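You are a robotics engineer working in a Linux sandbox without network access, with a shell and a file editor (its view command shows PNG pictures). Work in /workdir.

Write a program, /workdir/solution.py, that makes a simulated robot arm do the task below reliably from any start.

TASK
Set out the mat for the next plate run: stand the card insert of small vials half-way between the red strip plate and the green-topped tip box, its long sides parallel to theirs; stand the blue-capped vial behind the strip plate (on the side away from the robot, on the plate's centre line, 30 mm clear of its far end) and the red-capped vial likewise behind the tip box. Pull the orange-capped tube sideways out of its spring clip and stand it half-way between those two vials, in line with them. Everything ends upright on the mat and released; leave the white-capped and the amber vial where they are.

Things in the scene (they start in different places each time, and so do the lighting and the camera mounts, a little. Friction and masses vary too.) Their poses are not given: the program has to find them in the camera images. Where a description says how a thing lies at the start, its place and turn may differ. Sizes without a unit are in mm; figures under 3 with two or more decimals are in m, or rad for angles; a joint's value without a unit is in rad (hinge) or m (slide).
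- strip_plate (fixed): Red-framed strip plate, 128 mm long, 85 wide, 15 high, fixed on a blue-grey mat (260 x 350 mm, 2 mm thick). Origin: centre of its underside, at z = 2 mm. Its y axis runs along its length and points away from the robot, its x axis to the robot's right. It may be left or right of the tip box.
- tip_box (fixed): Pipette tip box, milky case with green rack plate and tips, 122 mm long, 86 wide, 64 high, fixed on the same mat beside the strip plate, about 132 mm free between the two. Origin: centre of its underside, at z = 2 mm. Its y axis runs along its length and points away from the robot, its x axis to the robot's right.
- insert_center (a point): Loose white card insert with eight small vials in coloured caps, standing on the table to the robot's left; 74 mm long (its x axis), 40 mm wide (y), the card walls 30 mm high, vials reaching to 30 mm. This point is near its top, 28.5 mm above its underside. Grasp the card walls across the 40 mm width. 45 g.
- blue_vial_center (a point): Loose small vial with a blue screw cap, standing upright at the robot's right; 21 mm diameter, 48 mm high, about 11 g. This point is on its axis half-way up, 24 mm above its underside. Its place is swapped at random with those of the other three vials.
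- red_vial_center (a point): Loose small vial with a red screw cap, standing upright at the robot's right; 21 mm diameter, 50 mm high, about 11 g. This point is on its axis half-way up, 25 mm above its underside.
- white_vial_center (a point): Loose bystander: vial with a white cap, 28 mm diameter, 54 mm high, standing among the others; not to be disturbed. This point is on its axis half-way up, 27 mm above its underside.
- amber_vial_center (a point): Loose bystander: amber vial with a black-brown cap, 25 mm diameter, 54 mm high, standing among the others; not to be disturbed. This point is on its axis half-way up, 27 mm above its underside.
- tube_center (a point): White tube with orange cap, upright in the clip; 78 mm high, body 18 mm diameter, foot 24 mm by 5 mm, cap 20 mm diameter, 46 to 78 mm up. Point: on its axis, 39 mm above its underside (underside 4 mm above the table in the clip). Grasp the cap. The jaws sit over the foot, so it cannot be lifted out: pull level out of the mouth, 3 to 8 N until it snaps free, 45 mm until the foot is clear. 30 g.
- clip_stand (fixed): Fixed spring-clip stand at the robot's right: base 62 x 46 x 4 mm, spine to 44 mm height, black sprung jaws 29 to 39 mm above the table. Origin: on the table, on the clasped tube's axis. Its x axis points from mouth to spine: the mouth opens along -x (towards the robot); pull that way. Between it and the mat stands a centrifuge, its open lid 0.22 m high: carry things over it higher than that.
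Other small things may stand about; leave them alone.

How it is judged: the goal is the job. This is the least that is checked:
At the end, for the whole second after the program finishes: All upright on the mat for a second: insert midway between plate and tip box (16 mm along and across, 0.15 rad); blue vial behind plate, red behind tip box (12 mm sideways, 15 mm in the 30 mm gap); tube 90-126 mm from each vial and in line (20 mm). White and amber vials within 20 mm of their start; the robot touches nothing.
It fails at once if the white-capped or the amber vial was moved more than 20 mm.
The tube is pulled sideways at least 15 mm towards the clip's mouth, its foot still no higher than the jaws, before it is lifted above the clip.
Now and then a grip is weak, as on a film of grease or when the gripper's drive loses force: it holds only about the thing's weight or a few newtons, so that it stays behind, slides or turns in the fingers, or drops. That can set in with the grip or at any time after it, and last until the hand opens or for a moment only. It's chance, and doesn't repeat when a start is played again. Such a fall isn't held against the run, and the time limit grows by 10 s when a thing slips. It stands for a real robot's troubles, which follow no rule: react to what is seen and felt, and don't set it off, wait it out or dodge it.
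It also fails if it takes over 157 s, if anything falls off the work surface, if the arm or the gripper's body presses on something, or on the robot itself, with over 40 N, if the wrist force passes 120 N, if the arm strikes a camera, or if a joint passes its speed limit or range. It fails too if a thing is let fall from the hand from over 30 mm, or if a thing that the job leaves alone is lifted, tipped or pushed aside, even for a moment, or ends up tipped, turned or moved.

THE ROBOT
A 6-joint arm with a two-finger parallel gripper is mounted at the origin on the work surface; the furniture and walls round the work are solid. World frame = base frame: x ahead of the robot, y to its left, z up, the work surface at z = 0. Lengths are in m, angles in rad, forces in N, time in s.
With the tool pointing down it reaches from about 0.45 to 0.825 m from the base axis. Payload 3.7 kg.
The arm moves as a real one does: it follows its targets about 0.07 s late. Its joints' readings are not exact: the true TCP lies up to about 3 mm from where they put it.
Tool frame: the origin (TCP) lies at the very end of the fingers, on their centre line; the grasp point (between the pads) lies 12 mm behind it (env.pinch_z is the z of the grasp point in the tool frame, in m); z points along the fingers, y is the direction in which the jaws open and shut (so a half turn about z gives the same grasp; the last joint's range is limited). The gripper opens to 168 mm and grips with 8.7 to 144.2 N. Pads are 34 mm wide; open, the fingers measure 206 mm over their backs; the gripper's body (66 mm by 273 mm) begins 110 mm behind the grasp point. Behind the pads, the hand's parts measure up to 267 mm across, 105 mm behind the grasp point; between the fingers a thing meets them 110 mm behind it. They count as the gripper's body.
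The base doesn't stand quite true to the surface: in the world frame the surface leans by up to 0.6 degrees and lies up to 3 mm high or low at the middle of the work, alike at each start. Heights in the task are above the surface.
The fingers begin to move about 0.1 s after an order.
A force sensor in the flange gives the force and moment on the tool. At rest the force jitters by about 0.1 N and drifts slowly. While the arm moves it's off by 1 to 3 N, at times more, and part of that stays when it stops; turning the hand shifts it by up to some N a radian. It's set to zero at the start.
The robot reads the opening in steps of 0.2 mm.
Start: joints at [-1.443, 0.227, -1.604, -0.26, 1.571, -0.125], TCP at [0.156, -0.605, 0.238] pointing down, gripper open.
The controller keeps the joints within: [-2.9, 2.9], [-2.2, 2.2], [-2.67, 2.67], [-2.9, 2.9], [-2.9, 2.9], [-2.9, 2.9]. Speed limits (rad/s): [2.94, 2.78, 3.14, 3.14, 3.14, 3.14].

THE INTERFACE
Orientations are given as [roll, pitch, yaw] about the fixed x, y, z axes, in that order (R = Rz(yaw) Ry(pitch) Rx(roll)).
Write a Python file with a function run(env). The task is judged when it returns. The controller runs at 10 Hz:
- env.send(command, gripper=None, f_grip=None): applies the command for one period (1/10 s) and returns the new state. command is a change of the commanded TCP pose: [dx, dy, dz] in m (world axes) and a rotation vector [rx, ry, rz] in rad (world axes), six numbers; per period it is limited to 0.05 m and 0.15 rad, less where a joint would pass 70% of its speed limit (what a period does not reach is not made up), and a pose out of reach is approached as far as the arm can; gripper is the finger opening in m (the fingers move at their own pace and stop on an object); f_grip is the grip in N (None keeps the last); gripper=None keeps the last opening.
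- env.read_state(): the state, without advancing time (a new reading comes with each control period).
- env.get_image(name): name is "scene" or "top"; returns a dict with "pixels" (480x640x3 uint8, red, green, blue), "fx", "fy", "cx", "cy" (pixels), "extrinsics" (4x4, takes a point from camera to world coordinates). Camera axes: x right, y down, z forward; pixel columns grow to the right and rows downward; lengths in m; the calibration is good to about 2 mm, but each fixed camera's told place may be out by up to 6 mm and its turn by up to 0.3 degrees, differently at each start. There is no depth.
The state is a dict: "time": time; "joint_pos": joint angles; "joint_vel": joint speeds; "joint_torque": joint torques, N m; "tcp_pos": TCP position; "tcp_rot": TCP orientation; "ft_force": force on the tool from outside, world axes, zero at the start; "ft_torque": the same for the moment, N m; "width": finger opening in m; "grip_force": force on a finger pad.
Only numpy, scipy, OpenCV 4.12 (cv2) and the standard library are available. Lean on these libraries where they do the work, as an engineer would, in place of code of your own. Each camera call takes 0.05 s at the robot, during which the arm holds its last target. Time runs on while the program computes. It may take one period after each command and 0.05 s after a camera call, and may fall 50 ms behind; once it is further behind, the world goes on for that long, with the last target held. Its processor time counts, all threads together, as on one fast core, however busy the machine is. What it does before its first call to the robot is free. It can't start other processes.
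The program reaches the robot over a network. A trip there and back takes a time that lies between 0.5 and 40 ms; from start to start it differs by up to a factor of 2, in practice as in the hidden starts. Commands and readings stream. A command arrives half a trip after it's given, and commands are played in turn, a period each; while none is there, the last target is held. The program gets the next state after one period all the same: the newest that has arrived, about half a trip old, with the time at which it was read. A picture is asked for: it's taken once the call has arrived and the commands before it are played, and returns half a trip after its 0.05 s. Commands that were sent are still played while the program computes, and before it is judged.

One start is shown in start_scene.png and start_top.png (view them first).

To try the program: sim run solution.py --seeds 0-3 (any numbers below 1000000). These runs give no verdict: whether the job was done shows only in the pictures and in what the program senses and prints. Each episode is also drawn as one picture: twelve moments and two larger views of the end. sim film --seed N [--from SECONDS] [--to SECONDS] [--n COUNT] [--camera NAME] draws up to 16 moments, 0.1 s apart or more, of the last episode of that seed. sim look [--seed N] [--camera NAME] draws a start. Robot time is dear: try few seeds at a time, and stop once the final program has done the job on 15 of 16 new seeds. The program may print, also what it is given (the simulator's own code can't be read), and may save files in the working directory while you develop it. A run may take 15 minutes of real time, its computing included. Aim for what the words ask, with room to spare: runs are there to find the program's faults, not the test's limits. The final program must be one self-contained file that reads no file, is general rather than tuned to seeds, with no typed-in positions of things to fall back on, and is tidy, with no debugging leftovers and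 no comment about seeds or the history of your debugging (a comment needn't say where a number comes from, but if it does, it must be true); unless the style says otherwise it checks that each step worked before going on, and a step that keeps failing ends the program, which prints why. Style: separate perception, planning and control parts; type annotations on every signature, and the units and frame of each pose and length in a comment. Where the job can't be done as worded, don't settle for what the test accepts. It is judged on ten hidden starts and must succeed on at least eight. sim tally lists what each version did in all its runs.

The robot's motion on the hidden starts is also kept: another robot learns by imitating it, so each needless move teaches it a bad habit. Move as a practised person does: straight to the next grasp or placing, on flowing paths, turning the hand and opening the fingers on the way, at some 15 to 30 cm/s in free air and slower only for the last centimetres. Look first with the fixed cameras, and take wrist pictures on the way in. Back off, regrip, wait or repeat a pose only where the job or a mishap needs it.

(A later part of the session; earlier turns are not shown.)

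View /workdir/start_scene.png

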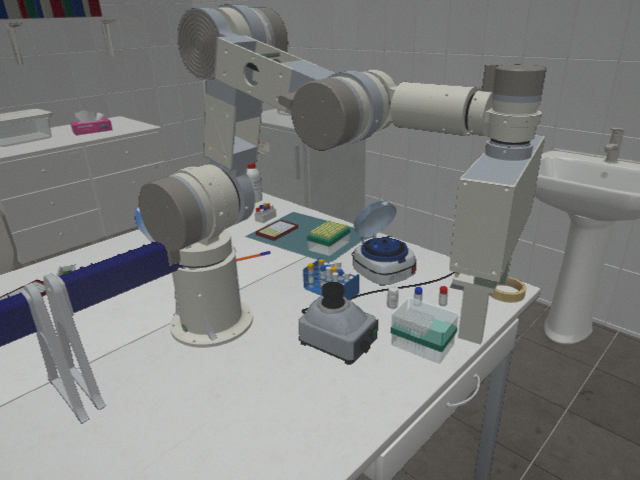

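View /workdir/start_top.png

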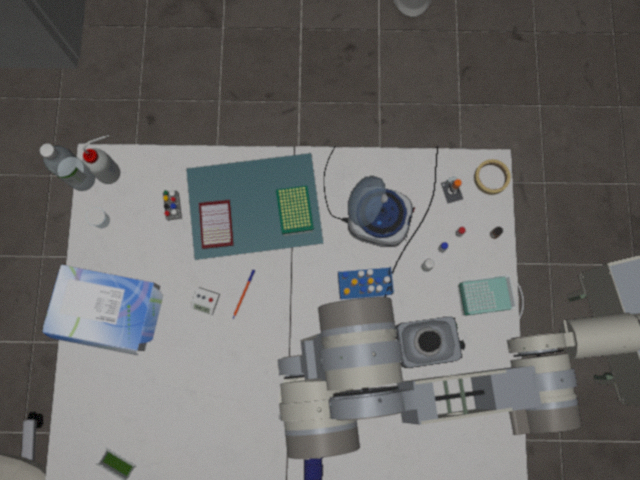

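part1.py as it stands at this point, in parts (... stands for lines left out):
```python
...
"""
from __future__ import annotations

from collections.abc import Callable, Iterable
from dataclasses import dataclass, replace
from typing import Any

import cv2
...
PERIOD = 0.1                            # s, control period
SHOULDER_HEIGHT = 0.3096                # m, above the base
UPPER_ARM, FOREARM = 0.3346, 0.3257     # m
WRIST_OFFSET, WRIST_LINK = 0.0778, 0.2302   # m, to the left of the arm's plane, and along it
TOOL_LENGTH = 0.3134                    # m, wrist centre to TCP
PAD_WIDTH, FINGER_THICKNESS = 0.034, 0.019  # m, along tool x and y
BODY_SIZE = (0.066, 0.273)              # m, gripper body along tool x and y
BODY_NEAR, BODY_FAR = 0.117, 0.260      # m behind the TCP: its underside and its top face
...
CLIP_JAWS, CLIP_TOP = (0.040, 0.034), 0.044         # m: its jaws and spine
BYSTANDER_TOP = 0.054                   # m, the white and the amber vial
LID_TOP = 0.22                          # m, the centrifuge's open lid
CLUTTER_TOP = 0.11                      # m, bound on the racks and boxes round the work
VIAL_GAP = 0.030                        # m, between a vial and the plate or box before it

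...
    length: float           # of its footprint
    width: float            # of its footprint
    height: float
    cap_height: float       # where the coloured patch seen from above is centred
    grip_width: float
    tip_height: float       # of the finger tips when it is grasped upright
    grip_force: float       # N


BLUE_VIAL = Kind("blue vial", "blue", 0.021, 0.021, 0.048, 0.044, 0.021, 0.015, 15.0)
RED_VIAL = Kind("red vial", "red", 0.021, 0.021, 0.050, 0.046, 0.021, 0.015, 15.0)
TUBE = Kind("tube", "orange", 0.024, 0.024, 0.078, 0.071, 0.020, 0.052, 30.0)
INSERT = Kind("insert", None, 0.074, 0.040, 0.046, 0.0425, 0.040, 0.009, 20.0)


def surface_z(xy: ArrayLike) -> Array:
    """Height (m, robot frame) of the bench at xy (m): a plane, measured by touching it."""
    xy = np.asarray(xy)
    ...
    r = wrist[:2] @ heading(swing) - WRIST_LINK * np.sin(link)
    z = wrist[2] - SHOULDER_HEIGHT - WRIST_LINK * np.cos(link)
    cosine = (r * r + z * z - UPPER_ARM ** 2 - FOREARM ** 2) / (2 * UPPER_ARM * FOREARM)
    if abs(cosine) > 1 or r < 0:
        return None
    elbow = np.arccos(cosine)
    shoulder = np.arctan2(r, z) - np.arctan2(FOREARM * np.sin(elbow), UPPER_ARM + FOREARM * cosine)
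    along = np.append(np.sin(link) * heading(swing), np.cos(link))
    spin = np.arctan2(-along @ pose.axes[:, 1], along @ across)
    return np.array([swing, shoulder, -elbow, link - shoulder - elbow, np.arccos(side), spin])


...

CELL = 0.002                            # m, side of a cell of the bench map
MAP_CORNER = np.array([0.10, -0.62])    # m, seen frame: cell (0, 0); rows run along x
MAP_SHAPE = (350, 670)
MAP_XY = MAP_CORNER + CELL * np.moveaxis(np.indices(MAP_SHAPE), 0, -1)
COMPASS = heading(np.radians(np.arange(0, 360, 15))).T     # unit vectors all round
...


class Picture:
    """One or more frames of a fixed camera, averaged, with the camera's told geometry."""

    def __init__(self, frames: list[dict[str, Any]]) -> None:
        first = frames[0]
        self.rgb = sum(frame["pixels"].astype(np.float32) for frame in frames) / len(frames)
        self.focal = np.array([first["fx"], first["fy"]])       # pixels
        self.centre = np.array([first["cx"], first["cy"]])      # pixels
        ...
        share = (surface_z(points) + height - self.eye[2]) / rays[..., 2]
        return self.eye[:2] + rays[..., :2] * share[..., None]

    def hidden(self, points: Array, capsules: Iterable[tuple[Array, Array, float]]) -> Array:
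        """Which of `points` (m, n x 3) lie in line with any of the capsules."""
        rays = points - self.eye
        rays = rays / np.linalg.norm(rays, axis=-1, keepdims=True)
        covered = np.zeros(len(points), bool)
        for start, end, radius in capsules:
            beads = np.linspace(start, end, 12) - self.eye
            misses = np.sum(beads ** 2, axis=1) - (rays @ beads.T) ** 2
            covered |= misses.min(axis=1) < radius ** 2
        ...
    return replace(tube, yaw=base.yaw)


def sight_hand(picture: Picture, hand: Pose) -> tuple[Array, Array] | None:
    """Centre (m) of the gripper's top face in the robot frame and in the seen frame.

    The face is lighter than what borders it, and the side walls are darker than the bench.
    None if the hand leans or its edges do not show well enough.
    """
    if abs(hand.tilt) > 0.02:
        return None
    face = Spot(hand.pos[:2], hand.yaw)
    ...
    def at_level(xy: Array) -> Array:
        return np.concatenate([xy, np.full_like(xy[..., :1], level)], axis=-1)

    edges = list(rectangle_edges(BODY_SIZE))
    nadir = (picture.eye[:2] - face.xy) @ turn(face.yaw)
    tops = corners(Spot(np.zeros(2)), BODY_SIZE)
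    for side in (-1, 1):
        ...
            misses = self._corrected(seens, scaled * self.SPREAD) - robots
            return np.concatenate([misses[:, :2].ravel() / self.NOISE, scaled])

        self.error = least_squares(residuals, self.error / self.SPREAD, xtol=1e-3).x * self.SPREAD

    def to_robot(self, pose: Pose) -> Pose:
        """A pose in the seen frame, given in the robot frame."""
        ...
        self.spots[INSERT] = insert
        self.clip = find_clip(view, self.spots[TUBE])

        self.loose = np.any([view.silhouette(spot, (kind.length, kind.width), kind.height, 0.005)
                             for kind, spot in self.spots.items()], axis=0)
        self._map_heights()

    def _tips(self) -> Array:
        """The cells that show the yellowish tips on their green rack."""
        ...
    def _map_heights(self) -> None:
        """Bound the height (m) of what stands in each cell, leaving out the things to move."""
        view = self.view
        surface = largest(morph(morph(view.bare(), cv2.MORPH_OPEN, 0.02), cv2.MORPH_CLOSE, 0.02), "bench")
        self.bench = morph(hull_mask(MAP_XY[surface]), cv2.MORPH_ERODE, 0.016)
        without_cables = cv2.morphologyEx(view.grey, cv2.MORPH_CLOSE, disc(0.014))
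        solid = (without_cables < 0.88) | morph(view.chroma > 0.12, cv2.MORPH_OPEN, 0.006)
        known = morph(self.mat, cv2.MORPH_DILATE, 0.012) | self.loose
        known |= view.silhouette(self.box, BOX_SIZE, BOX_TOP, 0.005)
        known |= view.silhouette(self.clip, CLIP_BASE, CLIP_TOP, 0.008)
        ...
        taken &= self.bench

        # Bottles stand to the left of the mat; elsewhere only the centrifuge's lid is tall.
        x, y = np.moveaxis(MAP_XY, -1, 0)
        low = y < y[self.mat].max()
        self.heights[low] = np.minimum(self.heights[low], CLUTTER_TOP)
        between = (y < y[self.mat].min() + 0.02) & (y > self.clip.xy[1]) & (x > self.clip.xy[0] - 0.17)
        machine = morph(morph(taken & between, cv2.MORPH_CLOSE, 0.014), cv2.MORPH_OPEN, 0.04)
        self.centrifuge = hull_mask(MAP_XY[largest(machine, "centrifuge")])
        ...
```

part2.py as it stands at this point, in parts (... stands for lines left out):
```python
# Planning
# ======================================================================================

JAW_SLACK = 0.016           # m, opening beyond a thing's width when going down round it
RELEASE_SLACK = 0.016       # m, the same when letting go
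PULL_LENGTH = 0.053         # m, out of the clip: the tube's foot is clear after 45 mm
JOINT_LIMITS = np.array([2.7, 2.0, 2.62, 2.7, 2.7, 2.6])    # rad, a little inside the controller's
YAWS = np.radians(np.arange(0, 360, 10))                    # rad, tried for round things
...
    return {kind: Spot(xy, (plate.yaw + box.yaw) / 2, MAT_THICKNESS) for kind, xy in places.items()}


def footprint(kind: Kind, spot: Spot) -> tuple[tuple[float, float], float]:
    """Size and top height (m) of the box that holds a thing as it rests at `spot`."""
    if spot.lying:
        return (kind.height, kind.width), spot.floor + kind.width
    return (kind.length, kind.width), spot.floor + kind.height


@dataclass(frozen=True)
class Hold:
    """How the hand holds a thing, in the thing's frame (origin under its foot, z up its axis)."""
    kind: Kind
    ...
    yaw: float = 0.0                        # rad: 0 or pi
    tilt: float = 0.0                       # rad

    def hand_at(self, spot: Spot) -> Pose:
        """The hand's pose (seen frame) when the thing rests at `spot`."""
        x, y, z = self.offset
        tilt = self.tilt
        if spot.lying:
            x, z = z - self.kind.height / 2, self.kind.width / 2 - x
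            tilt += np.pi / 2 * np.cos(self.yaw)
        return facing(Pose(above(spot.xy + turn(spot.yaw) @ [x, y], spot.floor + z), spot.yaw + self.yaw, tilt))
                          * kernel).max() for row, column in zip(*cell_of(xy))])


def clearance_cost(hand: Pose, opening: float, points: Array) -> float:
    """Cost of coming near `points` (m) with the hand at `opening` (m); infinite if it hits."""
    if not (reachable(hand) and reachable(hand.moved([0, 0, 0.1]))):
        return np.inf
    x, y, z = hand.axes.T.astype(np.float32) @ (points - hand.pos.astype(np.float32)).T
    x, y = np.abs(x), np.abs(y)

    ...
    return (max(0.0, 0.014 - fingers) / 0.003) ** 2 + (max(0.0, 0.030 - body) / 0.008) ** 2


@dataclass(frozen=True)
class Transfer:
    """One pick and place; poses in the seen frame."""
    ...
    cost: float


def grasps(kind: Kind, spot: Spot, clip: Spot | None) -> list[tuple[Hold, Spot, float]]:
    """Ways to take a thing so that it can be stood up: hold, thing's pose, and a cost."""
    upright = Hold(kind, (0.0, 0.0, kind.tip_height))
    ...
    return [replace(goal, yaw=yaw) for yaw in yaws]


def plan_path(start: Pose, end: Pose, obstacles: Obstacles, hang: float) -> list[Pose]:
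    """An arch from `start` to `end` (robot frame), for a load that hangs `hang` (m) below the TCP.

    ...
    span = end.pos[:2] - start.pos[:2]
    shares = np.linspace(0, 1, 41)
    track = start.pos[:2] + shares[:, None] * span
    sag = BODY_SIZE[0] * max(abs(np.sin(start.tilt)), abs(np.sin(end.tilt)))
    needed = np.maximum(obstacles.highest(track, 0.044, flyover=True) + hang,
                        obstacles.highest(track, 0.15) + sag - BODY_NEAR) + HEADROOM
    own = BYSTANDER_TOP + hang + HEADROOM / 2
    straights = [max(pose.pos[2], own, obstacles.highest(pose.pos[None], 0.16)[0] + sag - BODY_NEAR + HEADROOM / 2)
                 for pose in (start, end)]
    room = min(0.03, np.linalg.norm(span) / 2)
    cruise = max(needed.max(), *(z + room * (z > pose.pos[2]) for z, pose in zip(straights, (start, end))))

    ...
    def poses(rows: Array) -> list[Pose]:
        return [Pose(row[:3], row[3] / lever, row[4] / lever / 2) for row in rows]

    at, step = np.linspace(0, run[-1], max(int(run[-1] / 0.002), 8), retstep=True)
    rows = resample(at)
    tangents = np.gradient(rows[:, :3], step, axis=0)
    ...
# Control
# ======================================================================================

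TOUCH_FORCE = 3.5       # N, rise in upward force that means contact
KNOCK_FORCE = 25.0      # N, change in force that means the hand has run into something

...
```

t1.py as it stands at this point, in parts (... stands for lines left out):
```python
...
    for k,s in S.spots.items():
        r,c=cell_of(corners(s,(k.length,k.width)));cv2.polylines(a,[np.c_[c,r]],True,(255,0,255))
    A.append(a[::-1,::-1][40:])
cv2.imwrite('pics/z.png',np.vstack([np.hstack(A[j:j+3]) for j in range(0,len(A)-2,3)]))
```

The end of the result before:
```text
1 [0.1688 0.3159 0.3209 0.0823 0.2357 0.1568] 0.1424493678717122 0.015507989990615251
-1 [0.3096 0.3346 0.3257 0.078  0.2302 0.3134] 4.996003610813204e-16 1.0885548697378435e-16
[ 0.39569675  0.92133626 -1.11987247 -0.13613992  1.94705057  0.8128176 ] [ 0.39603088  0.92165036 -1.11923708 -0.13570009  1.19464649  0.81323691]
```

```bash
cd /workdir; python3 - <<'E'
s=open('part1.py').read()
def rep(a,b):
    global s
    assert a in s,a
    s=s.replace(a,b)
rep("np.arccos(side)","np.arccos(-side)");rep("0.0778, 0.2302","0.0780, 0.2302")
rep("0.078, 0.071, 0.020, 0.052","0.078, 0.071, 0.019, 0.052")
rep("    if abs(cosine) > 1 or r < 0:\n","    if abs(cosine) > 1 or r < BASE_CLEARANCE:\n")
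rep("PAD_WIDTH, FINGER","BASE_CLEARANCE = 0.14                   # m, least distance of the wrist's pitch joint from the base axis\nPAD_WIDTH, FINGER")
rep("MAP_SHAPE = (350, 670)","MAP_SHAPE = (330, 670)")
rep('''def surface_z(''','''def surface_z(''')
rep('''@dataclass(frozen=True)
class Pose:''','''def footprint(kind: Kind, spot: Spot) -> tuple[tuple[float, float], float]:
    """Size and top height (m) of the box that holds a thing as it rests at `spot`."""
    if spot.lying:
        return (kind.height, kind.width), spot.floor + kind.width
    return (kind.length, kind.width), spot.floor + kind.height


@dataclass(frozen=True)
class Pose:''')
rep('''    def __init__(self, frames: list[dict[str, Any]]) -> None:
        first = frames[0]
''','''    def __init__(self, frames: list[dict[str, Any]], hand: Pose) -> None:
        first = frames[0]
        self.hand = hand                                        # robot frame, when it was taken
''')
rep('"""One or more frames of a fixed camera, averaged, with the camera\'s told geometry."""','"""One or more frames of the top camera, averaged, with the camera\'s told geometry."""')
rep('''    def hidden(self, points: Array, capsules: Iterable[tuple[Array, Array, float]]) -> Array:
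        """Which of `points` (m, n x 3) lie in line with any of the capsules."""
''','''    def hidden(self, points: Array, capsules: list[tuple[Array, Array, float]] | None = None) -> Array:
        """Which of `points` (m, n x 3) the arm hides, or else the given capsules."""
''')
rep("for start, end, radius in capsules:\n            beads","for start, end, radius in arm_capsules(self.hand) if capsules is None else capsules:\n            beads")
rep("def sight_hand(picture: Picture, hand: Pose)","def sight_hand(picture: Picture)")
rep("    if abs(hand.tilt) > 0.02:","    hand = picture.hand\n    if abs(hand.tilt) > 0.02:")
rep('''    edges = list(rectangle_edges(BODY_SIZE))
''','''    # The face's outline, and the two upright edges that bound the body as the camera sees it.
    edges = list(rectangle_edges(BODY_SIZE))
''')
rep("self.error / self.SPREAD, xtol=1e-3).x * self.SPREAD",'self.error / self.SPREAD,\n                                   loss="soft_l1", f_scale=2.0, xtol=1e-3).x * self.SPREAD')
rep("from collections.abc import Callable, Iterable","from collections.abc import Callable, Iterable, Iterator")
a=s.index("        surface = largest(");b=s.index("        without_cables")
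s=s[:a]+'''        x, y = np.moveaxis(MAP_XY, -1, 0)
        surface = largest(morph(morph(view.bare(), cv2.MORPH_OPEN, 0.02), cv2.MORPH_CLOSE, 0.02), "bench")
        far_edge, (right_edge, left_edge) = np.percentile(x[surface], 98), np.percentile(y[surface], (1, 99))
        self.bench = (x < far_edge) & (y > right_edge) & (y < left_edge)
'''+s[b:]
rep("        solid = (without_cables < 0.88) | morph(view.chroma > 0.12, cv2.MORPH_OPEN, 0.006)\n","        solid = (without_cables < 0.88) | morph(view.chroma > 0.07, cv2.MORPH_OPEN, 0.010)\n")
rep("        x, y = np.moveaxis(MAP_XY, -1, 0)\n        low =","        low =")
rep("        between = (y <","""        beyond = ~low & (x > far_edge + 0.02)       # a spout shows pale against the floor
        spouts = beyond & (view.grey > np.median(view.grey[beyond]) + 0.22)
        self.heights[cell_of(view.picture.slide(BenchMap.POINTS[spouts], SPOUT_TOP))] = SPOUT_TOP
        between = (y <""")
rep("CLUTTER_TOP = 0.11 ","SPOUT_TOP = 0.20                        # m, the wash bottle's spout\nCLUTTER_TOP = 0.11 ")
rep('''        self.loose = np.any([view.silhouette(spot, (kind.length, kind.width), kind.height, 0.005)
                             for kind, spot in self.spots.items()], axis=0)
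        self._map_heights()
''','''        self.loose = np.any([view.silhouette(spot, *footprint(kind, spot), 0.005)
                             for kind, spot in self.spots.items()], axis=0)
        self._map_heights()

    def floor_under(self, picture: Picture, point: Array, height: float) -> float:
        """What (m above the bench) a thing rests on, if its part at `height` is seen at `point`."""
        for spot, size, top in ((self.box, BOX_SIZE, BOX_TOP), (self.plate, PLATE_SIZE, PLATE_TOP),
                                (self.clip, CLIP_BASE, CLIP_BASE_TOP)):
            offset = (picture.slide(point, top + height) - spot.xy) @ turn(spot.yaw)
            if np.all(np.abs(offset) < np.asarray(size) / 2):
                return top
        return MAT_THICKNESS if self.mat[cell_of(picture.slide(point, height))] else 0.0
''')
s+='''

def locate(survey: Survey, view: BenchMap, kind: Kind, spots: dict[Kind, Spot]) -> Spot | None:
    """Where a thing is now, upright or lying; `spots` says where all were last known to be."""
    picture = view.picture
    if kind is INSERT:
        spot = find_insert(view)
        return spot and replace(spot, floor=survey.floor_under(picture, above(spot.xy, 0.0), 0.0))

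    others = np.any([view.silhouette(spot, *footprint(other, spot), 0.001)
                     for other, spot in spots.items() if other is not kind], axis=0)
    scenery = morph(survey.view.mask(kind.colour) & ~survey.loose, cv2.MORPH_DILATE, 0.004)
    caps = [blob.point for blob in view.blobs(view.mask(kind.colour) & ~scenery & ~others, 120e-6, 1200e-6)
            if not (picture.hidden(blob.point[None]) | survey.view.picture.hidden(blob.point[None]))[0]]
    if not caps:
        return None
    cap = min(caps, key=lambda point: np.linalg.norm(point[:2] - spots[kind].xy))

    # A lying thing's body reaches further from its cap than an upright one's can seem to.
    radius = kind.grip_width / 2
    body = kind.height - kind.cap_length / 2
    directions = heading(np.radians(np.arange(0, 360, 5))).T
    along, across = np.linspace(0.35, 0.95, 9) * body, np.linspace(-0.8, 0.8, 7) * radius
    probes = (cap[:2] + directions[:, None, None] * along[:, None, None]
              + (directions @ turn(np.pi / 2))[:, None, None] * across[:, None])
    cells = cell_of(probes)
    before = np.where(survey.loose[cells][..., None], 1.0, survey.view.rgb[cells])
    change = np.clip((np.abs(view.rgb[cells] - before).max(axis=-1) - 0.04) / 0.08, 0, 1)
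    unknown = picture.hidden(above(probes.reshape(-1, 2), 0.0)).reshape(change.shape) | others[cells]
    change[unknown | (survey.loose[cells] & (survey.heights[cells] > 0))] = 0.0
    scores = change.mean(axis=(1, 2))
    best = scores.argmax()
    if change[best, -3:].mean() < 0.4:
        floor = survey.floor_under(picture, cap, kind.cap_height)
        return Spot(picture.slide(cap, floor + kind.cap_height), floor=floor)
    weights = np.maximum(scores - 0.6 * scores[best], 0) * (directions @ directions[best] > 0.7)
    to_foot = unit(weights @ directions)
    middle = above(cap[:2] + (body - kind.height / 2) * to_foot, 0.0)
    floor = survey.floor_under(picture, middle, radius)
    return Spot(picture.slide(middle, floor + 1.2 * radius), np.arctan2(*-to_foot[::-1]), floor, lying=True)
'''
rep("    cap_height: float  ","    cap_length: float\n    cap_height: float  ")
rep("0.048, 0.044,","0.048, 0.012, 0.044,");rep("0.050, 0.046,","0.050, 0.012, 0.046,");rep("0.078, 0.071,","0.078, 0.032, 0.071,");rep("0.046, 0.0425,","0.046, 0.008, 0.0425,")
open('part1.py','w').write(s)

s=open('part2.py').read()
a=s.index("def footprint");b=s.index("@dataclass(frozen=True)\nclass Hold");s=s[:a]+s[b:]
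rep("self.kind.width / 2 - x","self.kind.grip_width / 2 - x")
rep("""JAW_SLACK = 0.016           # m, opening beyond a thing's width when going down round it
RELEASE_SLACK = 0.016       # m, the same when letting go
""","""JAW_SLACK = 0.016           # m, opening beyond a thing's width to go round it or let it go
TIP_CLEARANCE = 0.003       # m, under the fingers when taking a thing that lies
""")
rep("YAWS = ","TIGHT = 25.0                # cost above which a transfer has little room to spare\nYAWS = ")
rep('''def clearance_cost(hand: Pose, opening: float, points: Array) -> float:
    """Cost of coming near `points` (m) with the hand at `opening` (m); infinite if it hits."""
    if not (reachable(hand) and reachable(hand.moved([0, 0, 0.1]))):
        return np.inf
''','''def clearance_cost(hand: Pose, opening: float, points: Array, obstacles: Obstacles) -> float:
    """Cost of coming near `points` (m) with the hand at `opening` (m); infinite if it hits.

    Poses and points are in the seen frame.
    """
    if not (reachable(hand) and reachable(hand.moved([0, 0, 0.08]))):
        return np.inf
    if abs(hand.tilt) > 0.1:        # leaning brings the wrist down among the tall things
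        for start, end, radius in arm_capsules(hand)[:3]:
            beads = np.linspace(start, end, 4)
            if np.any(beads[:, 2] - radius < obstacles.highest(beads, radius) + HEADROOM / 2):
                return np.inf
''')
a=s.index("def grasps(");b=s.index("def plan_path")
s=s[:a]+'''Option = tuple[Hold, Spot, float]      # a hold, the thing's pose that goes with it, and a cost


def lying_holds(kind: Kind, spot: Spot, leans: Iterable[float]) -> list[Option]:
    """Holds on a lying vial or tube, the hand leaning towards its cap by each of `leans` (rad)."""
    options = []
    for lean in leans:
        tip = TIP_CLEARANCE + PAD_WIDTH / 2 * np.sin(lean)
        along = 0.71 * kind.height - PAD_WIDTH / 2 * np.cos(lean) if lean else kind.height / 2
        options += [(Hold(kind, (kind.grip_width / 2 - tip, 0.0, along), flip, (lean - np.pi / 2) * np.cos(flip)),
                     spot, 0.0) for flip in (0.0, np.pi)]
    return options


def holds_to_stand(kind: Kind, spot: Spot, clip: Spot | None = None) -> list[Option]:
    """Ways to take a thing so that it can be set down upright; `clip` if that clasps it."""
    if spot.lying:          # The quarter turn is shared between the pick and the placing.
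        return lying_holds(kind, spot, np.radians((45, 35, 55)))
    upright = Hold(kind, (0.0, 0.0, kind.tip_height))
    if clip is not None:    # The jaws close along the pull, so that it does not rely on friction.
        return [(upright, replace(spot, yaw=clip.yaw + side * np.pi / 2), 0.0) for side in (-1, 1)]
    if kind is INSERT:      # Leaning the hand swings its body clear of tall neighbours.
        return [(Hold(kind, (0.025 * lean, 0.0, kind.tip_height + PAD_WIDTH / 4 * abs(lean)),
                      flip, lean * np.cos(flip)), spot, 8 * abs(lean))
                for lean in (0.0, -0.2, 0.2, -0.35, 0.35, -0.5, 0.5) for flip in (0.0, np.pi)]
    return [(upright, replace(spot, yaw=yaw), 0.0) for yaw in YAWS]


def best_transfer(options: list[Option], goals: list[Spot], obstacles: Obstacles, hand: Pose) -> Transfer | None:
    """The hold and the goal that keep clear of things and turn the hand least from `hand`."""
    opening = options[0][0].kind.grip_width + JAW_SLACK
    clouds: dict[tuple[float, ...], Array] = {}
    costs: dict[tuple[float, ...], float] = {}

    def cost_at(pose: Pose, spot: Spot) -> float:
        if tuple(spot.xy) not in clouds:
            points = obstacles.points_near(spot.xy, 0.26)
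            clouds[tuple(spot.xy)] = points[points[:, 2] > surface_z(spot.xy) + spot.floor + 0.003]
        key = (*pose.pos.round(4), round(pose.yaw, 3), round(pose.tilt, 3))
        if key not in costs:
            costs[key] = clearance_cost(pose, opening, clouds[tuple(spot.xy)], obstacles)
        return costs[key]

    def in_reach(hold: Hold, pick: Pose, place: Pose) -> bool:
        return (pick.tilt == place.tilt == 0
                or all(map(reachable, plan_path(pick, place, obstacles, hold.hang)[::4])))

    picks = []
    for hold, spot, cost in options:
        pick = hold.hand_at(spot)
        picks.append((cost + cost_at(pick, spot) + abs(pick.yaw - hand.yaw), hold, pick))
    best, least = None, np.inf
    for pick_cost, hold, pick in sorted(picks, key=lambda entry: entry[0])[:8]:
        for goal in goals:
            place = hold.hand_at(goal)
            cost = pick_cost + 0.7 * abs(place.yaw - pick.yaw)
            if cost < least and (cost := cost + cost_at(place, goal)) < least and in_reach(hold, pick, place):
                best, least = Transfer(hold, pick, place, goal, cost), cost
    return best


def free_places(kind: Kind, spot: Spot, goal: Spot, survey: Survey, obstacles: Obstacles) -> Iterator[Spot]:
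    """Open places to lay a thing down across the arm's reach, least detour first (seen frame)."""
    grid = np.array([radius * heading(bearing) for radius in np.arange(0.48, 0.66, 0.04)
                     for bearing in np.arange(-0.9, 0.9, 0.07)])
    grid = grid[obstacles.highest(grid, kind.height / 2 + 0.012) == 0]
    for xy in sorted(grid, key=lambda xy: np.linalg.norm(xy - spot.xy) + 2 * np.linalg.norm(xy - goal.xy)):
        if survey.bench[cell_of(xy + 0.06 * COMPASS)].all():
            for side in (-1, 1):
                yaw = np.arctan2(xy[1], xy[0]) + side * np.pi / 2
                yield Spot(xy, yaw, MAT_THICKNESS * survey.mat[cell_of(xy)], lying=True)


def plan_transfer(kind: Kind, spot: Spot, goal: Spot, survey: Survey, obstacles: Obstacles,
                  hand: Pose) -> Transfer | None:
    """The next pick and place for a thing at `spot`; None if there is no room for one.

    A thing that lies where the hand cannot lean is first laid down somewhere open.
    """
    yaws = (goal.yaw, goal.yaw + np.pi) if kind is INSERT else YAWS
    goals = [replace(goal, yaw=yaw) for yaw in yaws]
    clip = survey.clip if in_clip(kind, spot, survey.clip) else None
    direct = best_transfer(holds_to_stand(kind, spot, clip), goals, obstacles, hand)
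    if not spot.lying or (direct and direct.cost < TIGHT):
        return direct
    for place in islice(free_places(kind, spot, goal, survey, obstacles), 40):
        onward = best_transfer(holds_to_stand(kind, place), goals, obstacles, hand)
        if onward and onward.cost < TIGHT:
            detour = best_transfer(lying_holds(kind, spot, (0.0,)), [place], obstacles, hand)
            if detour:
                return direct if direct and direct.cost < detour.cost + TIGHT / 2 else detour
    return direct


def in_clip(kind: Kind, spot: Spot, clip: Spot) -> bool:
    """Whether the thing is the tube with its foot still under the clip's jaws."""
    return kind is TUBE and not spot.lying and np.linalg.norm(spot.xy - clip.xy) < 0.04


def plan_looks(hand: Pose, xy: Array, radius: float, picture: Picture, obstacles: Obstacles) -> list[Pose]:
    """The nearest pose to each side (robot frame) at which the arm does not hide a disc.

    The disc has its centre at xy and the given `radius` (m, seen frame).
    """
    disc_points = above(np.vstack([xy, xy + radius * COMPASS]), 0.04)
    bearing = np.arctan2(hand.pos[1], hand.pos[0])
    reach = np.clip(np.hypot(*hand.pos[:2]), 0.52, 0.62)
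    looks = []
    for side in (-1, 1):
        for swing in side * np.arange(0.1, 1.6, 0.05):
            place = reach * heading(bearing + swing)
            height = max(0.2, obstacles.highest(place[None], 0.06, flyover=True)[0] + HEADROOM)
            yaw = bearing + swing + np.clip(hand.yaw - bearing - swing, -2.3, 2.3)
            pose = Pose(np.append(place, height), yaw)
            if -1.45 < bearing + swing < 1.0 and not picture.hidden(disc_points, arm_capsules(pose)).any():
                looks.append(pose)
                break
    return sorted(looks, key=lambda pose: np.linalg.norm(pose.pos - hand.pos))


'''+s[b:]
rep('''    def hand_at(''','''    @property
    def hang(self) -> float:
        """How far (m) the thing can reach below the TCP on the way."""
        return self.offset[2] + self.kind.length / 2 * abs(np.sin(self.tilt))

    def hand_at(''')
a=s.index("    sag = BODY_SIZE");b=s.index("    room = min(")
s=s[:a]+'''
    def body_needs(xy: Array, tilt: float) -> Array:
        """The TCP heights (m) at which the gripper's body, turned any way, just clears things."""
        lean = abs(np.sin(tilt))
        return obstacles.highest(xy, 0.155 + 0.15 * lean) - BODY_NEAR * np.cos(tilt) + BODY_SIZE[0] / 2 * lean

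    needed = np.maximum(obstacles.highest(track, 0.044, flyover=True) + hang,
                        body_needs(track, max(abs(start.tilt), abs(end.tilt)))) + HEADROOM
    straights = [max(pose.pos[2], BYSTANDER_TOP + hang + HEADROOM / 2,
                     min(pose.pos[2] + rise, CLUTTER_TOP + HEADROOM / 2),
                     body_needs(pose.pos[None], pose.tilt)[0] + HEADROOM / 2)
                 for pose, rise in ((start, 0.045), (end, 0.045))]
'''.replace("pose.pos[2] + rise","pose.pos[2] + 0.045").replace("pose, rise in ((start, 0.045), (end, 0.045))","pose in (start, end)")+s[b:]
a=s.index("TOUCH_FORCE = ")
s=s[:a]+'''TOUCH_FORCE = 4.0       # N, rise in upward force that means contact while the arm moves
RESTING_FORCE = 1.0     # N, the same while it creeps
KNOCK_FORCE = 25.0      # N, change in force that means the hand has run into something
WEAK_SHARE = 0.75       # of the ordered grip: below it the grip has given way
TRIES = 5               # picks of one thing before giving up
TIME_LIMIT = 145.0      # s, after which no new pick is begun
PLACE_TOLERANCE, YAW_TOLERANCE = 0.008, 0.08    # m and rad: beyond them a thing is moved again


class Mishap(Exception):
    """A step went wrong with nothing left in the hand; the thing has to be looked for."""


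class Robot:
    """The arm, the gripper and the top camera.  Poses are in the robot frame."""

    def __init__(self, env: Any) -> None:
        self.env = env
        self.state = env.read_state()
        self.target = self.measured()

    def measured(self) -> Pose:
        """The hand's pose as the arm reads it."""
        axes = Rotation.from_euler("xyz", self.state["tcp_rot"]).as_matrix()
        yaw, tilt = np.arctan2(axes[0, 1], -axes[1, 1]), np.arctan2(-axes[2, 0], -axes[2, 2])
        return facing(Pose(np.array(self.state["tcp_pos"]), yaw, tilt))

    @property
    def force(self) -> Array:
        """Force on the tool (N, base axes)."""
        return np.array(self.state["ft_force"])

    @property
    def width(self) -> float:
        """Finger opening (m)."""
        return float(self.state["width"])

    def step(self, pose: Pose | None = None, opening: float | None = None, grip: float | None = None) -> None:
        """For one period, aim at `pose`, `opening` (m) and `grip` (N); None keeps the last."""
        pose = pose or self.target
        spin = Rotation.from_matrix(pose.axes @ self.target.axes.T).as_rotvec()
        self.state = self.env.send(np.concatenate([pose.pos - self.target.pos, spin]), opening, grip)
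        self.target = pose

    def follow(self, poses: list[Pose], stop: Callable[[], bool] | None = None,
               opening: float | None = None) -> bool:
        """Run through `poses`; False if it braked because `stop` said so.

        The fingers go to `opening` (m) once they are above the thing they have left.
        """
        clear = min(self.target.pos[2] + 0.05, max(pose.pos[2] for pose in poses))
        for index, pose in enumerate(poses):
            stride = np.linalg.norm(pose.pos - self.target.pos)
            risen = pose.pos[2] >= clear or pose.pos[2] > CLUTTER_TOP
            self.step(pose, opening if risen else None)
            if stop is not None and stop():
                if stride > 0.013 and index + 1 < len(poses):
                    ahead = poses[index + 1].pos - pose.pos
                    for share in (0.6, 0.3):
                        self.step(self.target.moved(share * ahead))
                return False
        return True

    def picture(self, frames: int = 1) -> Picture:
        """A picture from the top camera, with the hand's pose that goes with it."""
        images = [self.env.get_image("top") for _ in range(frames)]
        self.state = self.env.read_state()
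        return Picture(images, self.measured())

    def settle_fingers(self) -> None:
        """Wait until the fingers, ordered at least a period ago, have stopped."""
        for _ in range(15):
            before = self.width
            self.step()
            if abs(self.width - before) < 0.0012:
                return

    def spans(self, kind: Kind) -> bool:
        """Whether the fingers are as far apart as the thing is wide."""
        return abs(self.width - kind.grip_width) < 0.005

    def lost(self, kind: Kind) -> bool:
        """Whether the fingers have closed past where the thing would stop them."""
        return self.width < kind.grip_width / 2

    def weak(self, kind: Kind) -> bool:
        """Whether the pads press much less than the thing's grip."""
        return self.state["grip_force"] < WEAK_SHARE * kind.grip_force

    def reach(self, path: list[Pose], kind: Kind, low: bool = False) -> None:
        """Bring the open fingers along `path`; `low` if they end just above the bench."""
        rest, end = self.force, path[-1].pos

        def touched() -> bool:
            return low and self.target.pos[2] < end[2] + 0.006 and self.force[2] - rest[2] > TOUCH_FORCE

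        def knocked() -> bool:
            return np.linalg.norm(self.force - rest) > KNOCK_FORCE

        zones = [(0.04, 0.05), (0.006, 0.008)] if low else [(0.04, 0.12)]
        if not self.follow(time_path(path, zones), lambda: touched() or knocked(), kind.grip_width + JAW_SLACK):
            if not touched():
                raise Mishap(f"the hand met something on its way to the {kind.name}")
            self.step(self.target.moved([0, 0, 0.002]))

    def lower(self, path: list[Pose], kind: Kind, stop: Callable[[], bool]) -> bool:
        """Carry a thing along `path` until it meets the surface; False if `stop` came first.

        The last centimetres are felt through, as the thing may have slid down in the fingers.
        """
        rest, end = self.force[2], path[-1].pos

        def landed() -> bool:
            return np.linalg.norm(self.target.pos - end) < 0.035 and self.force[2] - rest > TOUCH_FORCE

        if not self.follow(time_path(path, [(0.035, 0.07), (0.005, 0.025)]), lambda: landed() or stop()):
            return landed()
        rest = max(rest, self.force[2])
        for _ in range(8):
            self.step(self.target.moved([0, 0, -0.0007]))
            if self.force[2] - rest > RESTING_FORCE:
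                break
        return not self.lost(kind)

    def pull(self, kind: Kind, shift: Array) -> None:
        """Draw the held thing level by `shift` (m, base xy)."""
        rest = self.force
        poses = time_path([self.target, self.target.moved([*shift, 0.001])], speed=0.07)
        if not self.follow(poses, lambda: not self.spans(kind) or np.linalg.norm(self.force - rest) > KNOCK_FORCE):
            self.step(opening=max(self.width, kind.grip_width) + JAW_SLACK)
            self.settle_fingers()
            raise Mishap(f"the {kind.name} did not come out of the clip")


class Job:
    """Carries the task out, one thing after another, and checks each step."""

    def __init__(self, env: Any) -> None:
        self.robot = Robot(env)
        self.survey = Survey(BenchMap(self.robot.picture(frames=2)))
        self.calibration = Calibration(self.survey.view.picture.eye)
        self.goals = plan_layout(self.survey)
        self.spots = dict(self.survey.spots)        # seen frame: where each thing is taken to be
        self.unchecked: set[Kind] = set()           # not seen since it was last handled
        self.missing: set[Kind] = set()             # not where it was taken to be
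        vials = sorted((BLUE_VIAL, RED_VIAL), key=lambda kind: self.spots[kind].xy[1])
        self.tries = dict.fromkeys((*vials, INSERT, TUBE), 0)      # in the order of work

    def run(self) -> None:
        """Work until every thing has been seen in its place."""
        while True:
            waiting = [kind for kind in self.tries if not self.in_place(kind)]
            if self.missing:
                self.search(next(kind for kind in self.tries if kind in self.missing))
            elif waiting:
                self.move_one(waiting)
            elif self.unchecked:
                self.inspect(next(kind for kind in self.tries if kind in self.unchecked))
            else:
                return

    def in_place(self, kind: Kind) -> bool:
        """Whether a thing is taken to stand at its goal."""
        spot, goal = self.spots[kind], self.goals[kind]
        turned = kind is INSERT and abs(wrap(spot.yaw - goal.yaw, np.pi)) > YAW_TOLERANCE
        return not spot.lying and not turned and np.linalg.norm(spot.xy - goal.xy) < PLACE_TOLERANCE

    def obstacles(self, without: Kind | None = None) -> Obstacles:
        """Everything on the bench, `without` the thing being handled."""
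        return Obstacles(self.survey, {kind: spot for kind, spot in self.spots.items() if kind is not without})

    # ---- looking ----

    def sight(self) -> Picture:
        """Take a picture with the arm at rest, and refine the calibration with it."""
        picture = self.robot.picture()
        sighting = sight_hand(picture)
        if sighting is not None:
            self.calibration.add(*sighting)
        return picture

    def review(self, picture: Picture) -> None:
        """Check those of the unchecked things that `picture` shows."""
        shown = [kind for kind in self.unchecked if not picture.hidden(
            above(self.spots[kind].xy + (kind.length / 2 + 0.006) * COMPASS, kind.cap_height)).any()]
        view = BenchMap(picture, self.survey.view.white) if shown else None
        for kind in shown:
            self.unchecked.remove(kind)
            spot, expected = locate(self.survey, view, kind, self.spots), self.spots[kind]
            if spot and spot.lying == expected.lying and np.linalg.norm(spot.xy - expected.xy) < 0.015:
                self.spots[kind] = spot
            else:
                self.missing.add(kind)

    def looks(self, xy: Array, radius: float) -> Iterator[Picture]:
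        """Pictures of a disc at xy with `radius` (m, seen frame): from one side, then the other."""
        robot, obstacles = self.robot, self.obstacles()
        camera = self.survey.view.picture
        if not camera.hidden(above(xy + radius * COMPASS, 0.04), arm_capsules(robot.target)).any():
            yield robot.picture(frames=2)
        for pose in plan_looks(robot.target, xy, radius, camera, obstacles):
            robot.follow(time_path(plan_path(robot.target, pose, obstacles, 0.0)))
            yield robot.picture(frames=2)

    def inspect(self, kind: Kind) -> None:
        """Draw the arm aside and check a thing that no picture has shown yet."""
        for picture in self.looks(self.spots[kind].xy, kind.length / 2 + 0.012):
            self.review(picture)
            if kind not in self.unchecked:
                return
        raise Failure(f"the arm hides the {kind.name} from every side")

    def search(self, kind: Kind) -> None:
        """Find a thing after a mishap, and check what it may have knocked."""
        for picture in self.looks(self.spots[kind].xy, 0.11):
            spot = locate(self.survey, BenchMap(picture, self.survey.view.white), kind, self.spots)
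            if spot is not None and not picture.hidden(above(spot.xy + kind.height * COMPASS, 0.0)).any():
                near = [other for other, at in self.spots.items() if np.linalg.norm(at.xy - spot.xy) < 0.16]
                self.spots[kind] = spot
                self.unchecked = self.unchecked.union(near) - self.missing
                self.missing.remove(kind)
                self.review(picture)
                return
        raise Failure(f"the {kind.name} is nowhere to be seen" + (" upright" if kind is INSERT else ""))

    # ---- handling ----

    def move_one(self, waiting: list[Kind]) -> None:
        """Pick and place the first of the waiting things for which there is room."""
        for kind in waiting:
            if self.tries[kind] >= TRIES or self.robot.state["time"] > TIME_LIMIT:
                raise Failure(f"the {kind.name} is not in place after {self.tries[kind]} tries "
                              f"and {self.robot.state['time']:.0f} s")
            obstacles = self.obstacles(without=kind)
            plan = plan_transfer(kind, self.spots[kind], self.goals[kind], self.survey, obstacles, self.robot.target)
            if plan is not None:
                break
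        else:
            raise Failure(f"there is no room for the hand to move the {waiting[0].name}")
        self.tries[kind] += 1
        self.unchecked.discard(kind)
        try:
            self.approach(plan, obstacles)
            if self.grasp(kind):
                self.carry(plan, obstacles)
        except Mishap as mishap:
            print(f"{self.robot.state['time']:.1f} s: {mishap}")
            self.missing.add(kind)

    def approach(self, plan: Transfer, obstacles: Obstacles) -> None:
        """Bring the fingers round the thing; the first time, sight the hand on the way down."""
        robot, kind = self.robot, plan.hold.kind
        if self.calibration.sightings:
            path = plan_path(robot.target, self.calibration.to_robot(plan.pick), obstacles, 0.0)
        else:
            hover = plan.pick.moved([0, 0, 0.07])
            for extra_turn in (0.0, 0.5, -0.5):
                robot.reach(plan_path(robot.target, replace(hover, yaw=hover.yaw + extra_turn), obstacles, 0.0), kind)
                robot.step()
                self.sight()
                if self.calibration.sightings:
                    break
            else:
                raise Failure("the top camera does not show the gripper, so it cannot be calibrated")
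            pick = self.calibration.to_robot(plan.pick)
            path = [robot.target, pick.moved([0, 0, 0.045]), pick]
        robot.reach(path, kind, low=self.spots[kind].lying)

    def grasp(self, kind: Kind) -> bool:
        """Close on the thing, checking earlier placings meanwhile; False if one has gone astray."""
        robot = self.robot
        robot.step(opening=0.0, grip=kind.grip_force)
        self.review(self.sight())
        robot.settle_fingers()
        gripped = robot.spans(kind)
        if self.missing or not gripped:
            self.release(kind)
        if not gripped:
            raise Mishap(f"the fingers did not close squarely on the {kind.name}")
        return not self.missing

    def release(self, kind: Kind) -> None:
        """Open the fingers clear of the thing."""
        self.robot.step(opening=max(self.robot.width, kind.grip_width) + JAW_SLACK)
        self.sight()
        self.robot.settle_fingers()

    def carry(self, plan: Transfer, obstacles: Obstacles) -> None:
        """Take the held thing to its goal and let go; a grip that gives way early is renewed."""
        robot, kind = self.robot, plan.hold.kind
        start, clip = self.spots[kind], self.survey.clip
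        ground = robot.target       # robot frame: where the hand can set the thing down again
        if in_clip(kind, start, clip):
            free = Spot(clip.xy - PULL_LENGTH * heading(clip.yaw))
            robot.pull(kind, free.xy - start.xy)
            ground = replace(ground, pos=np.append(robot.target.pos[:2], ground.pos[2] - start.floor))
            start = self.spots[kind] = free

        def lifting() -> bool:
            return np.linalg.norm(robot.target.pos[:2] - ground.pos[:2]) < 0.002

        for regrips_left in (2, 1, 0):
            path = plan_path(robot.target, self.calibration.to_robot(plan.place), obstacles, plan.hold.hang)
            if robot.lower(path, kind, lambda: robot.lost(kind) or (regrips_left and lifting() and robot.weak(kind))):
                break
            if not robot.lost(kind):
                print(f"{robot.state['time']:.1f} s: the grip on the {kind.name} is weak; renewing it")
                robot.lower([robot.target, ground], kind, lambda: robot.lost(kind))
            if robot.lost(kind):
                self.spots[kind] = replace(start, xy=robot.target.pos[:2])
                raise Mishap(f"the {kind.name} slipped out of the fingers")
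            self.release(kind)
            robot.step(ground)
            if not self.grasp(kind):
                return
        self.release(kind)
        self.spots[kind] = plan.goal
        self.unchecked.add(kind)


def run(env: Any) -> None:
    """Do the job, or print why it could not be done."""
    try:
        Job(env).run()
        print("Done: everything was seen in its place.")
    except Failure as failure:
        print(f"Stopped: {failure}.")
'''
rep('''    at, step = np.linspace(0, run[-1], max''','''    if run[-1] < 0.001:
        return [path[-1]]
    at, step = np.linspace(0, run[-1], max''')
open('part2.py','w').write(s)
s=open('part1.py').read();rep("from typing import Any","from itertools import islice\nfrom typing import Any")
open('solution.py','w').write(s+open('part2.py').read())
E
rm part1.py part2.py
cat > t5.py <<'E'
from solution import *
import pickle,glob,time
def pose(st):
    ax=Rotation.from_euler('xyz',st['tcp_rot']).as_matrix();return facing(Pose(st['tcp_pos'],np.arctan2(ax[0,1],-ax[1,1]),np.arctan2(-ax[2,0],-ax[2,2])))
def survey(ims): return Survey(BenchMap(Picture([ims[0][1],ims[1][1]],pose(ims[0][2]))))
def draw(v,spots,H=None):
    a=np.clip(v.rgb[...,::-1]*200,0,255).astype('uint8')
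    if H is not None:
        h=cv2.applyColorMap((H/.22*255).astype('uint8'),cv2.COLORMAP_JET);m=H>0;a[m]=a[m]*.6+h[m]*.4
    a=cv2.resize(a,None,fx=1.5,fy=1.5)
    for k,s in spots.items():
        sz,top=footprint(k,s);c=v.picture.slide(above(corners(s,sz),s.floor+(.01 if s.lying else 0)),0);c=((c-MAP_CORNER)/CELL+.17)[:,::-1]*1.5
        cv2.polylines(a,[(c*16).astype('i4')],True,(255,0,255),1,cv2.LINE_AA,4)
    return a[::-1,::-1][:370]
if __name__=='__main__':
  A=[]
  for f in glob.glob('data/d*'):
    log,ims=pickle.load(open(f,'rb'));S=survey(ims);v=BenchMap(Picture([ims[-3][1],ims[-4][1]],pose(ims[-3][2])),S.view.white)
    spots=dict(S.spots);G=plan_layout(S)
    for k in (INSERT,TUBE,BLUE_VIAL,RED_VIAL):
        t=time.process_time();s=locate(S,v,k,spots);print(k.name,s,round(time.process_time()-t,3))
        if s: spots[k]=s
    for k in spots:
        t=time.process_time();p=plan_transfer(k,spots[k],G[k],S,Obstacles(S,{a:b for a,b in spots.items() if a is not k}),Pose(np.array([.5,0,.3]),0))
        print('  ',k.name,p and (round(p.cost,1),round(p.pick.yaw,2),round(p.pick.tilt,2),round(p.place.yaw,2),round(p.place.tilt,2),p.goal.lying,p.goal.xy.round(2)),round(time.process_time()-t,2))
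    A.append(draw(v,spots,S.heights))
  cv2.imwrite('pics/z.png',np.vstack([np.hstack(A[:2]),np.hstack(A[2:])]))
E
OMP_NUM_THREADS=1 python3 t5.py | sed 's/np.float64//g'
```

View /workdir/pics/z.png

```text
insert Spot(xy=array([0.60448631, 0.39355498]), yaw=(-0.07592896557100294), floor=0.0, lying=False) 0.028
tube Spot(xy=array([0.57772881, 0.12434727]), yaw=(1.4290322881146755), floor=0.002, lying=True) 0.016
blue vial Spot(xy=array([ 0.44682337, -0.45947385]), yaw=(-1.4384203795231567), floor=0.0, lying=True) 0.017
red vial Spot(xy=array([ 0.33608818, -0.38744923]), yaw=(2.249328050776451), floor=0.0, lying=True) 0.017
   blue vial (33.8, -1.44, (0.0), -1.14, (0.0), True, array([0.58, 0.27])) 0.2
   red vial None 3.19
   tube (1.5, 1.43, (0.96), 1.4, (-0.61), False, array([0.58, 0.16])) 0.13
   insert (3.4, -0.08, (-0.2), 0.08, (-0.2), False, array([0.47, 0.15])) 0.04
insert Spot(xy=array([0.42870068, 0.19121166]), yaw=(-0.18132565968351855), floor=0.002, lying=False) 0.026
tube Spot(xy=array([0.50869847, 0.18656401]), yaw=(2.729201601087645), floor=0.002, lying=True) 0.025
blue vial Spot(xy=array([ 0.52961016, -0.37737837]), yaw=(2.8322373782372856), floor=0.0, lying=True) 0.024
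red vial Spot(xy=array([ 0.36194123, -0.28678817]), yaw=(-0.5360530039254262), floor=0.0, lying=True) 0.024
   blue vial None 3.06
   red vial None 4.24
   tube (2.0, -0.41, (0.0), 1.86, (0.0), True, array([0.54, 0.16])) 0.08
   insert (0.6, -0.18, (0.0), -0.15, (0.0), False, array([0.44, 0.19])) 0.01
insert None 0.021
tube Spot(xy=array([ 0.43047963, -0.38052615]), yaw=(-3.0758460231877764), floor=0.0, lying=True) 0.017
blue vial Spot(xy=array([0.41219183, 0.19960164]), yaw=(1.1212407451547255), floor=0.002, lying=True) 0.018
red vial Spot(xy=array([ 0.40812296, -0.31849823]), yaw=(2.7501710242638007), floor=0.0, lying=True) 0.018
   blue vial (22.7, 1.12, (0.79), 2.44, (-0.79), False, array([0.54, 0.29])) 0.08
   red vial None 2.86
   tube (12.3, 0.07, (0.0), -1.28, (0.0), True, array([0.54, 0.16])) 0.14
   insert (17.4, 2.95, (0.35), 0.07, (0.35), False, array([0.45, 0.18])) 0.04
insert Spot(xy=array([0.5358807 , 0.45012163]), yaw=(-0.32717882547413485), floor=0.0, lying=False) 0.011
tube Spot(xy=array([0.63778891, 0.1484657 ]), yaw=(-0.016649578218240438), floor=0.002, lying=True) 0.012
blue vial Spot(xy=array([0.56834213, 0.02007332]), yaw=(-0.7860116666615364), floor=0.002, lying=True) 0.012
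red vial Spot(xy=array([ 0.37747165, -0.31281368]), yaw=(-2.1137478772141476), floor=0.0, lying=True) 0.013
   blue vial None 3.26
   red vial None 1.91
   tube (1.3, -0.02, (0.0), 1.79, (0.0), True, array([0.59, 0.13])) 0.06
   insert (16.3, 2.81, (0.35), -0.1, (0.35), False, array([0.47, 0.16])) 0.03
```

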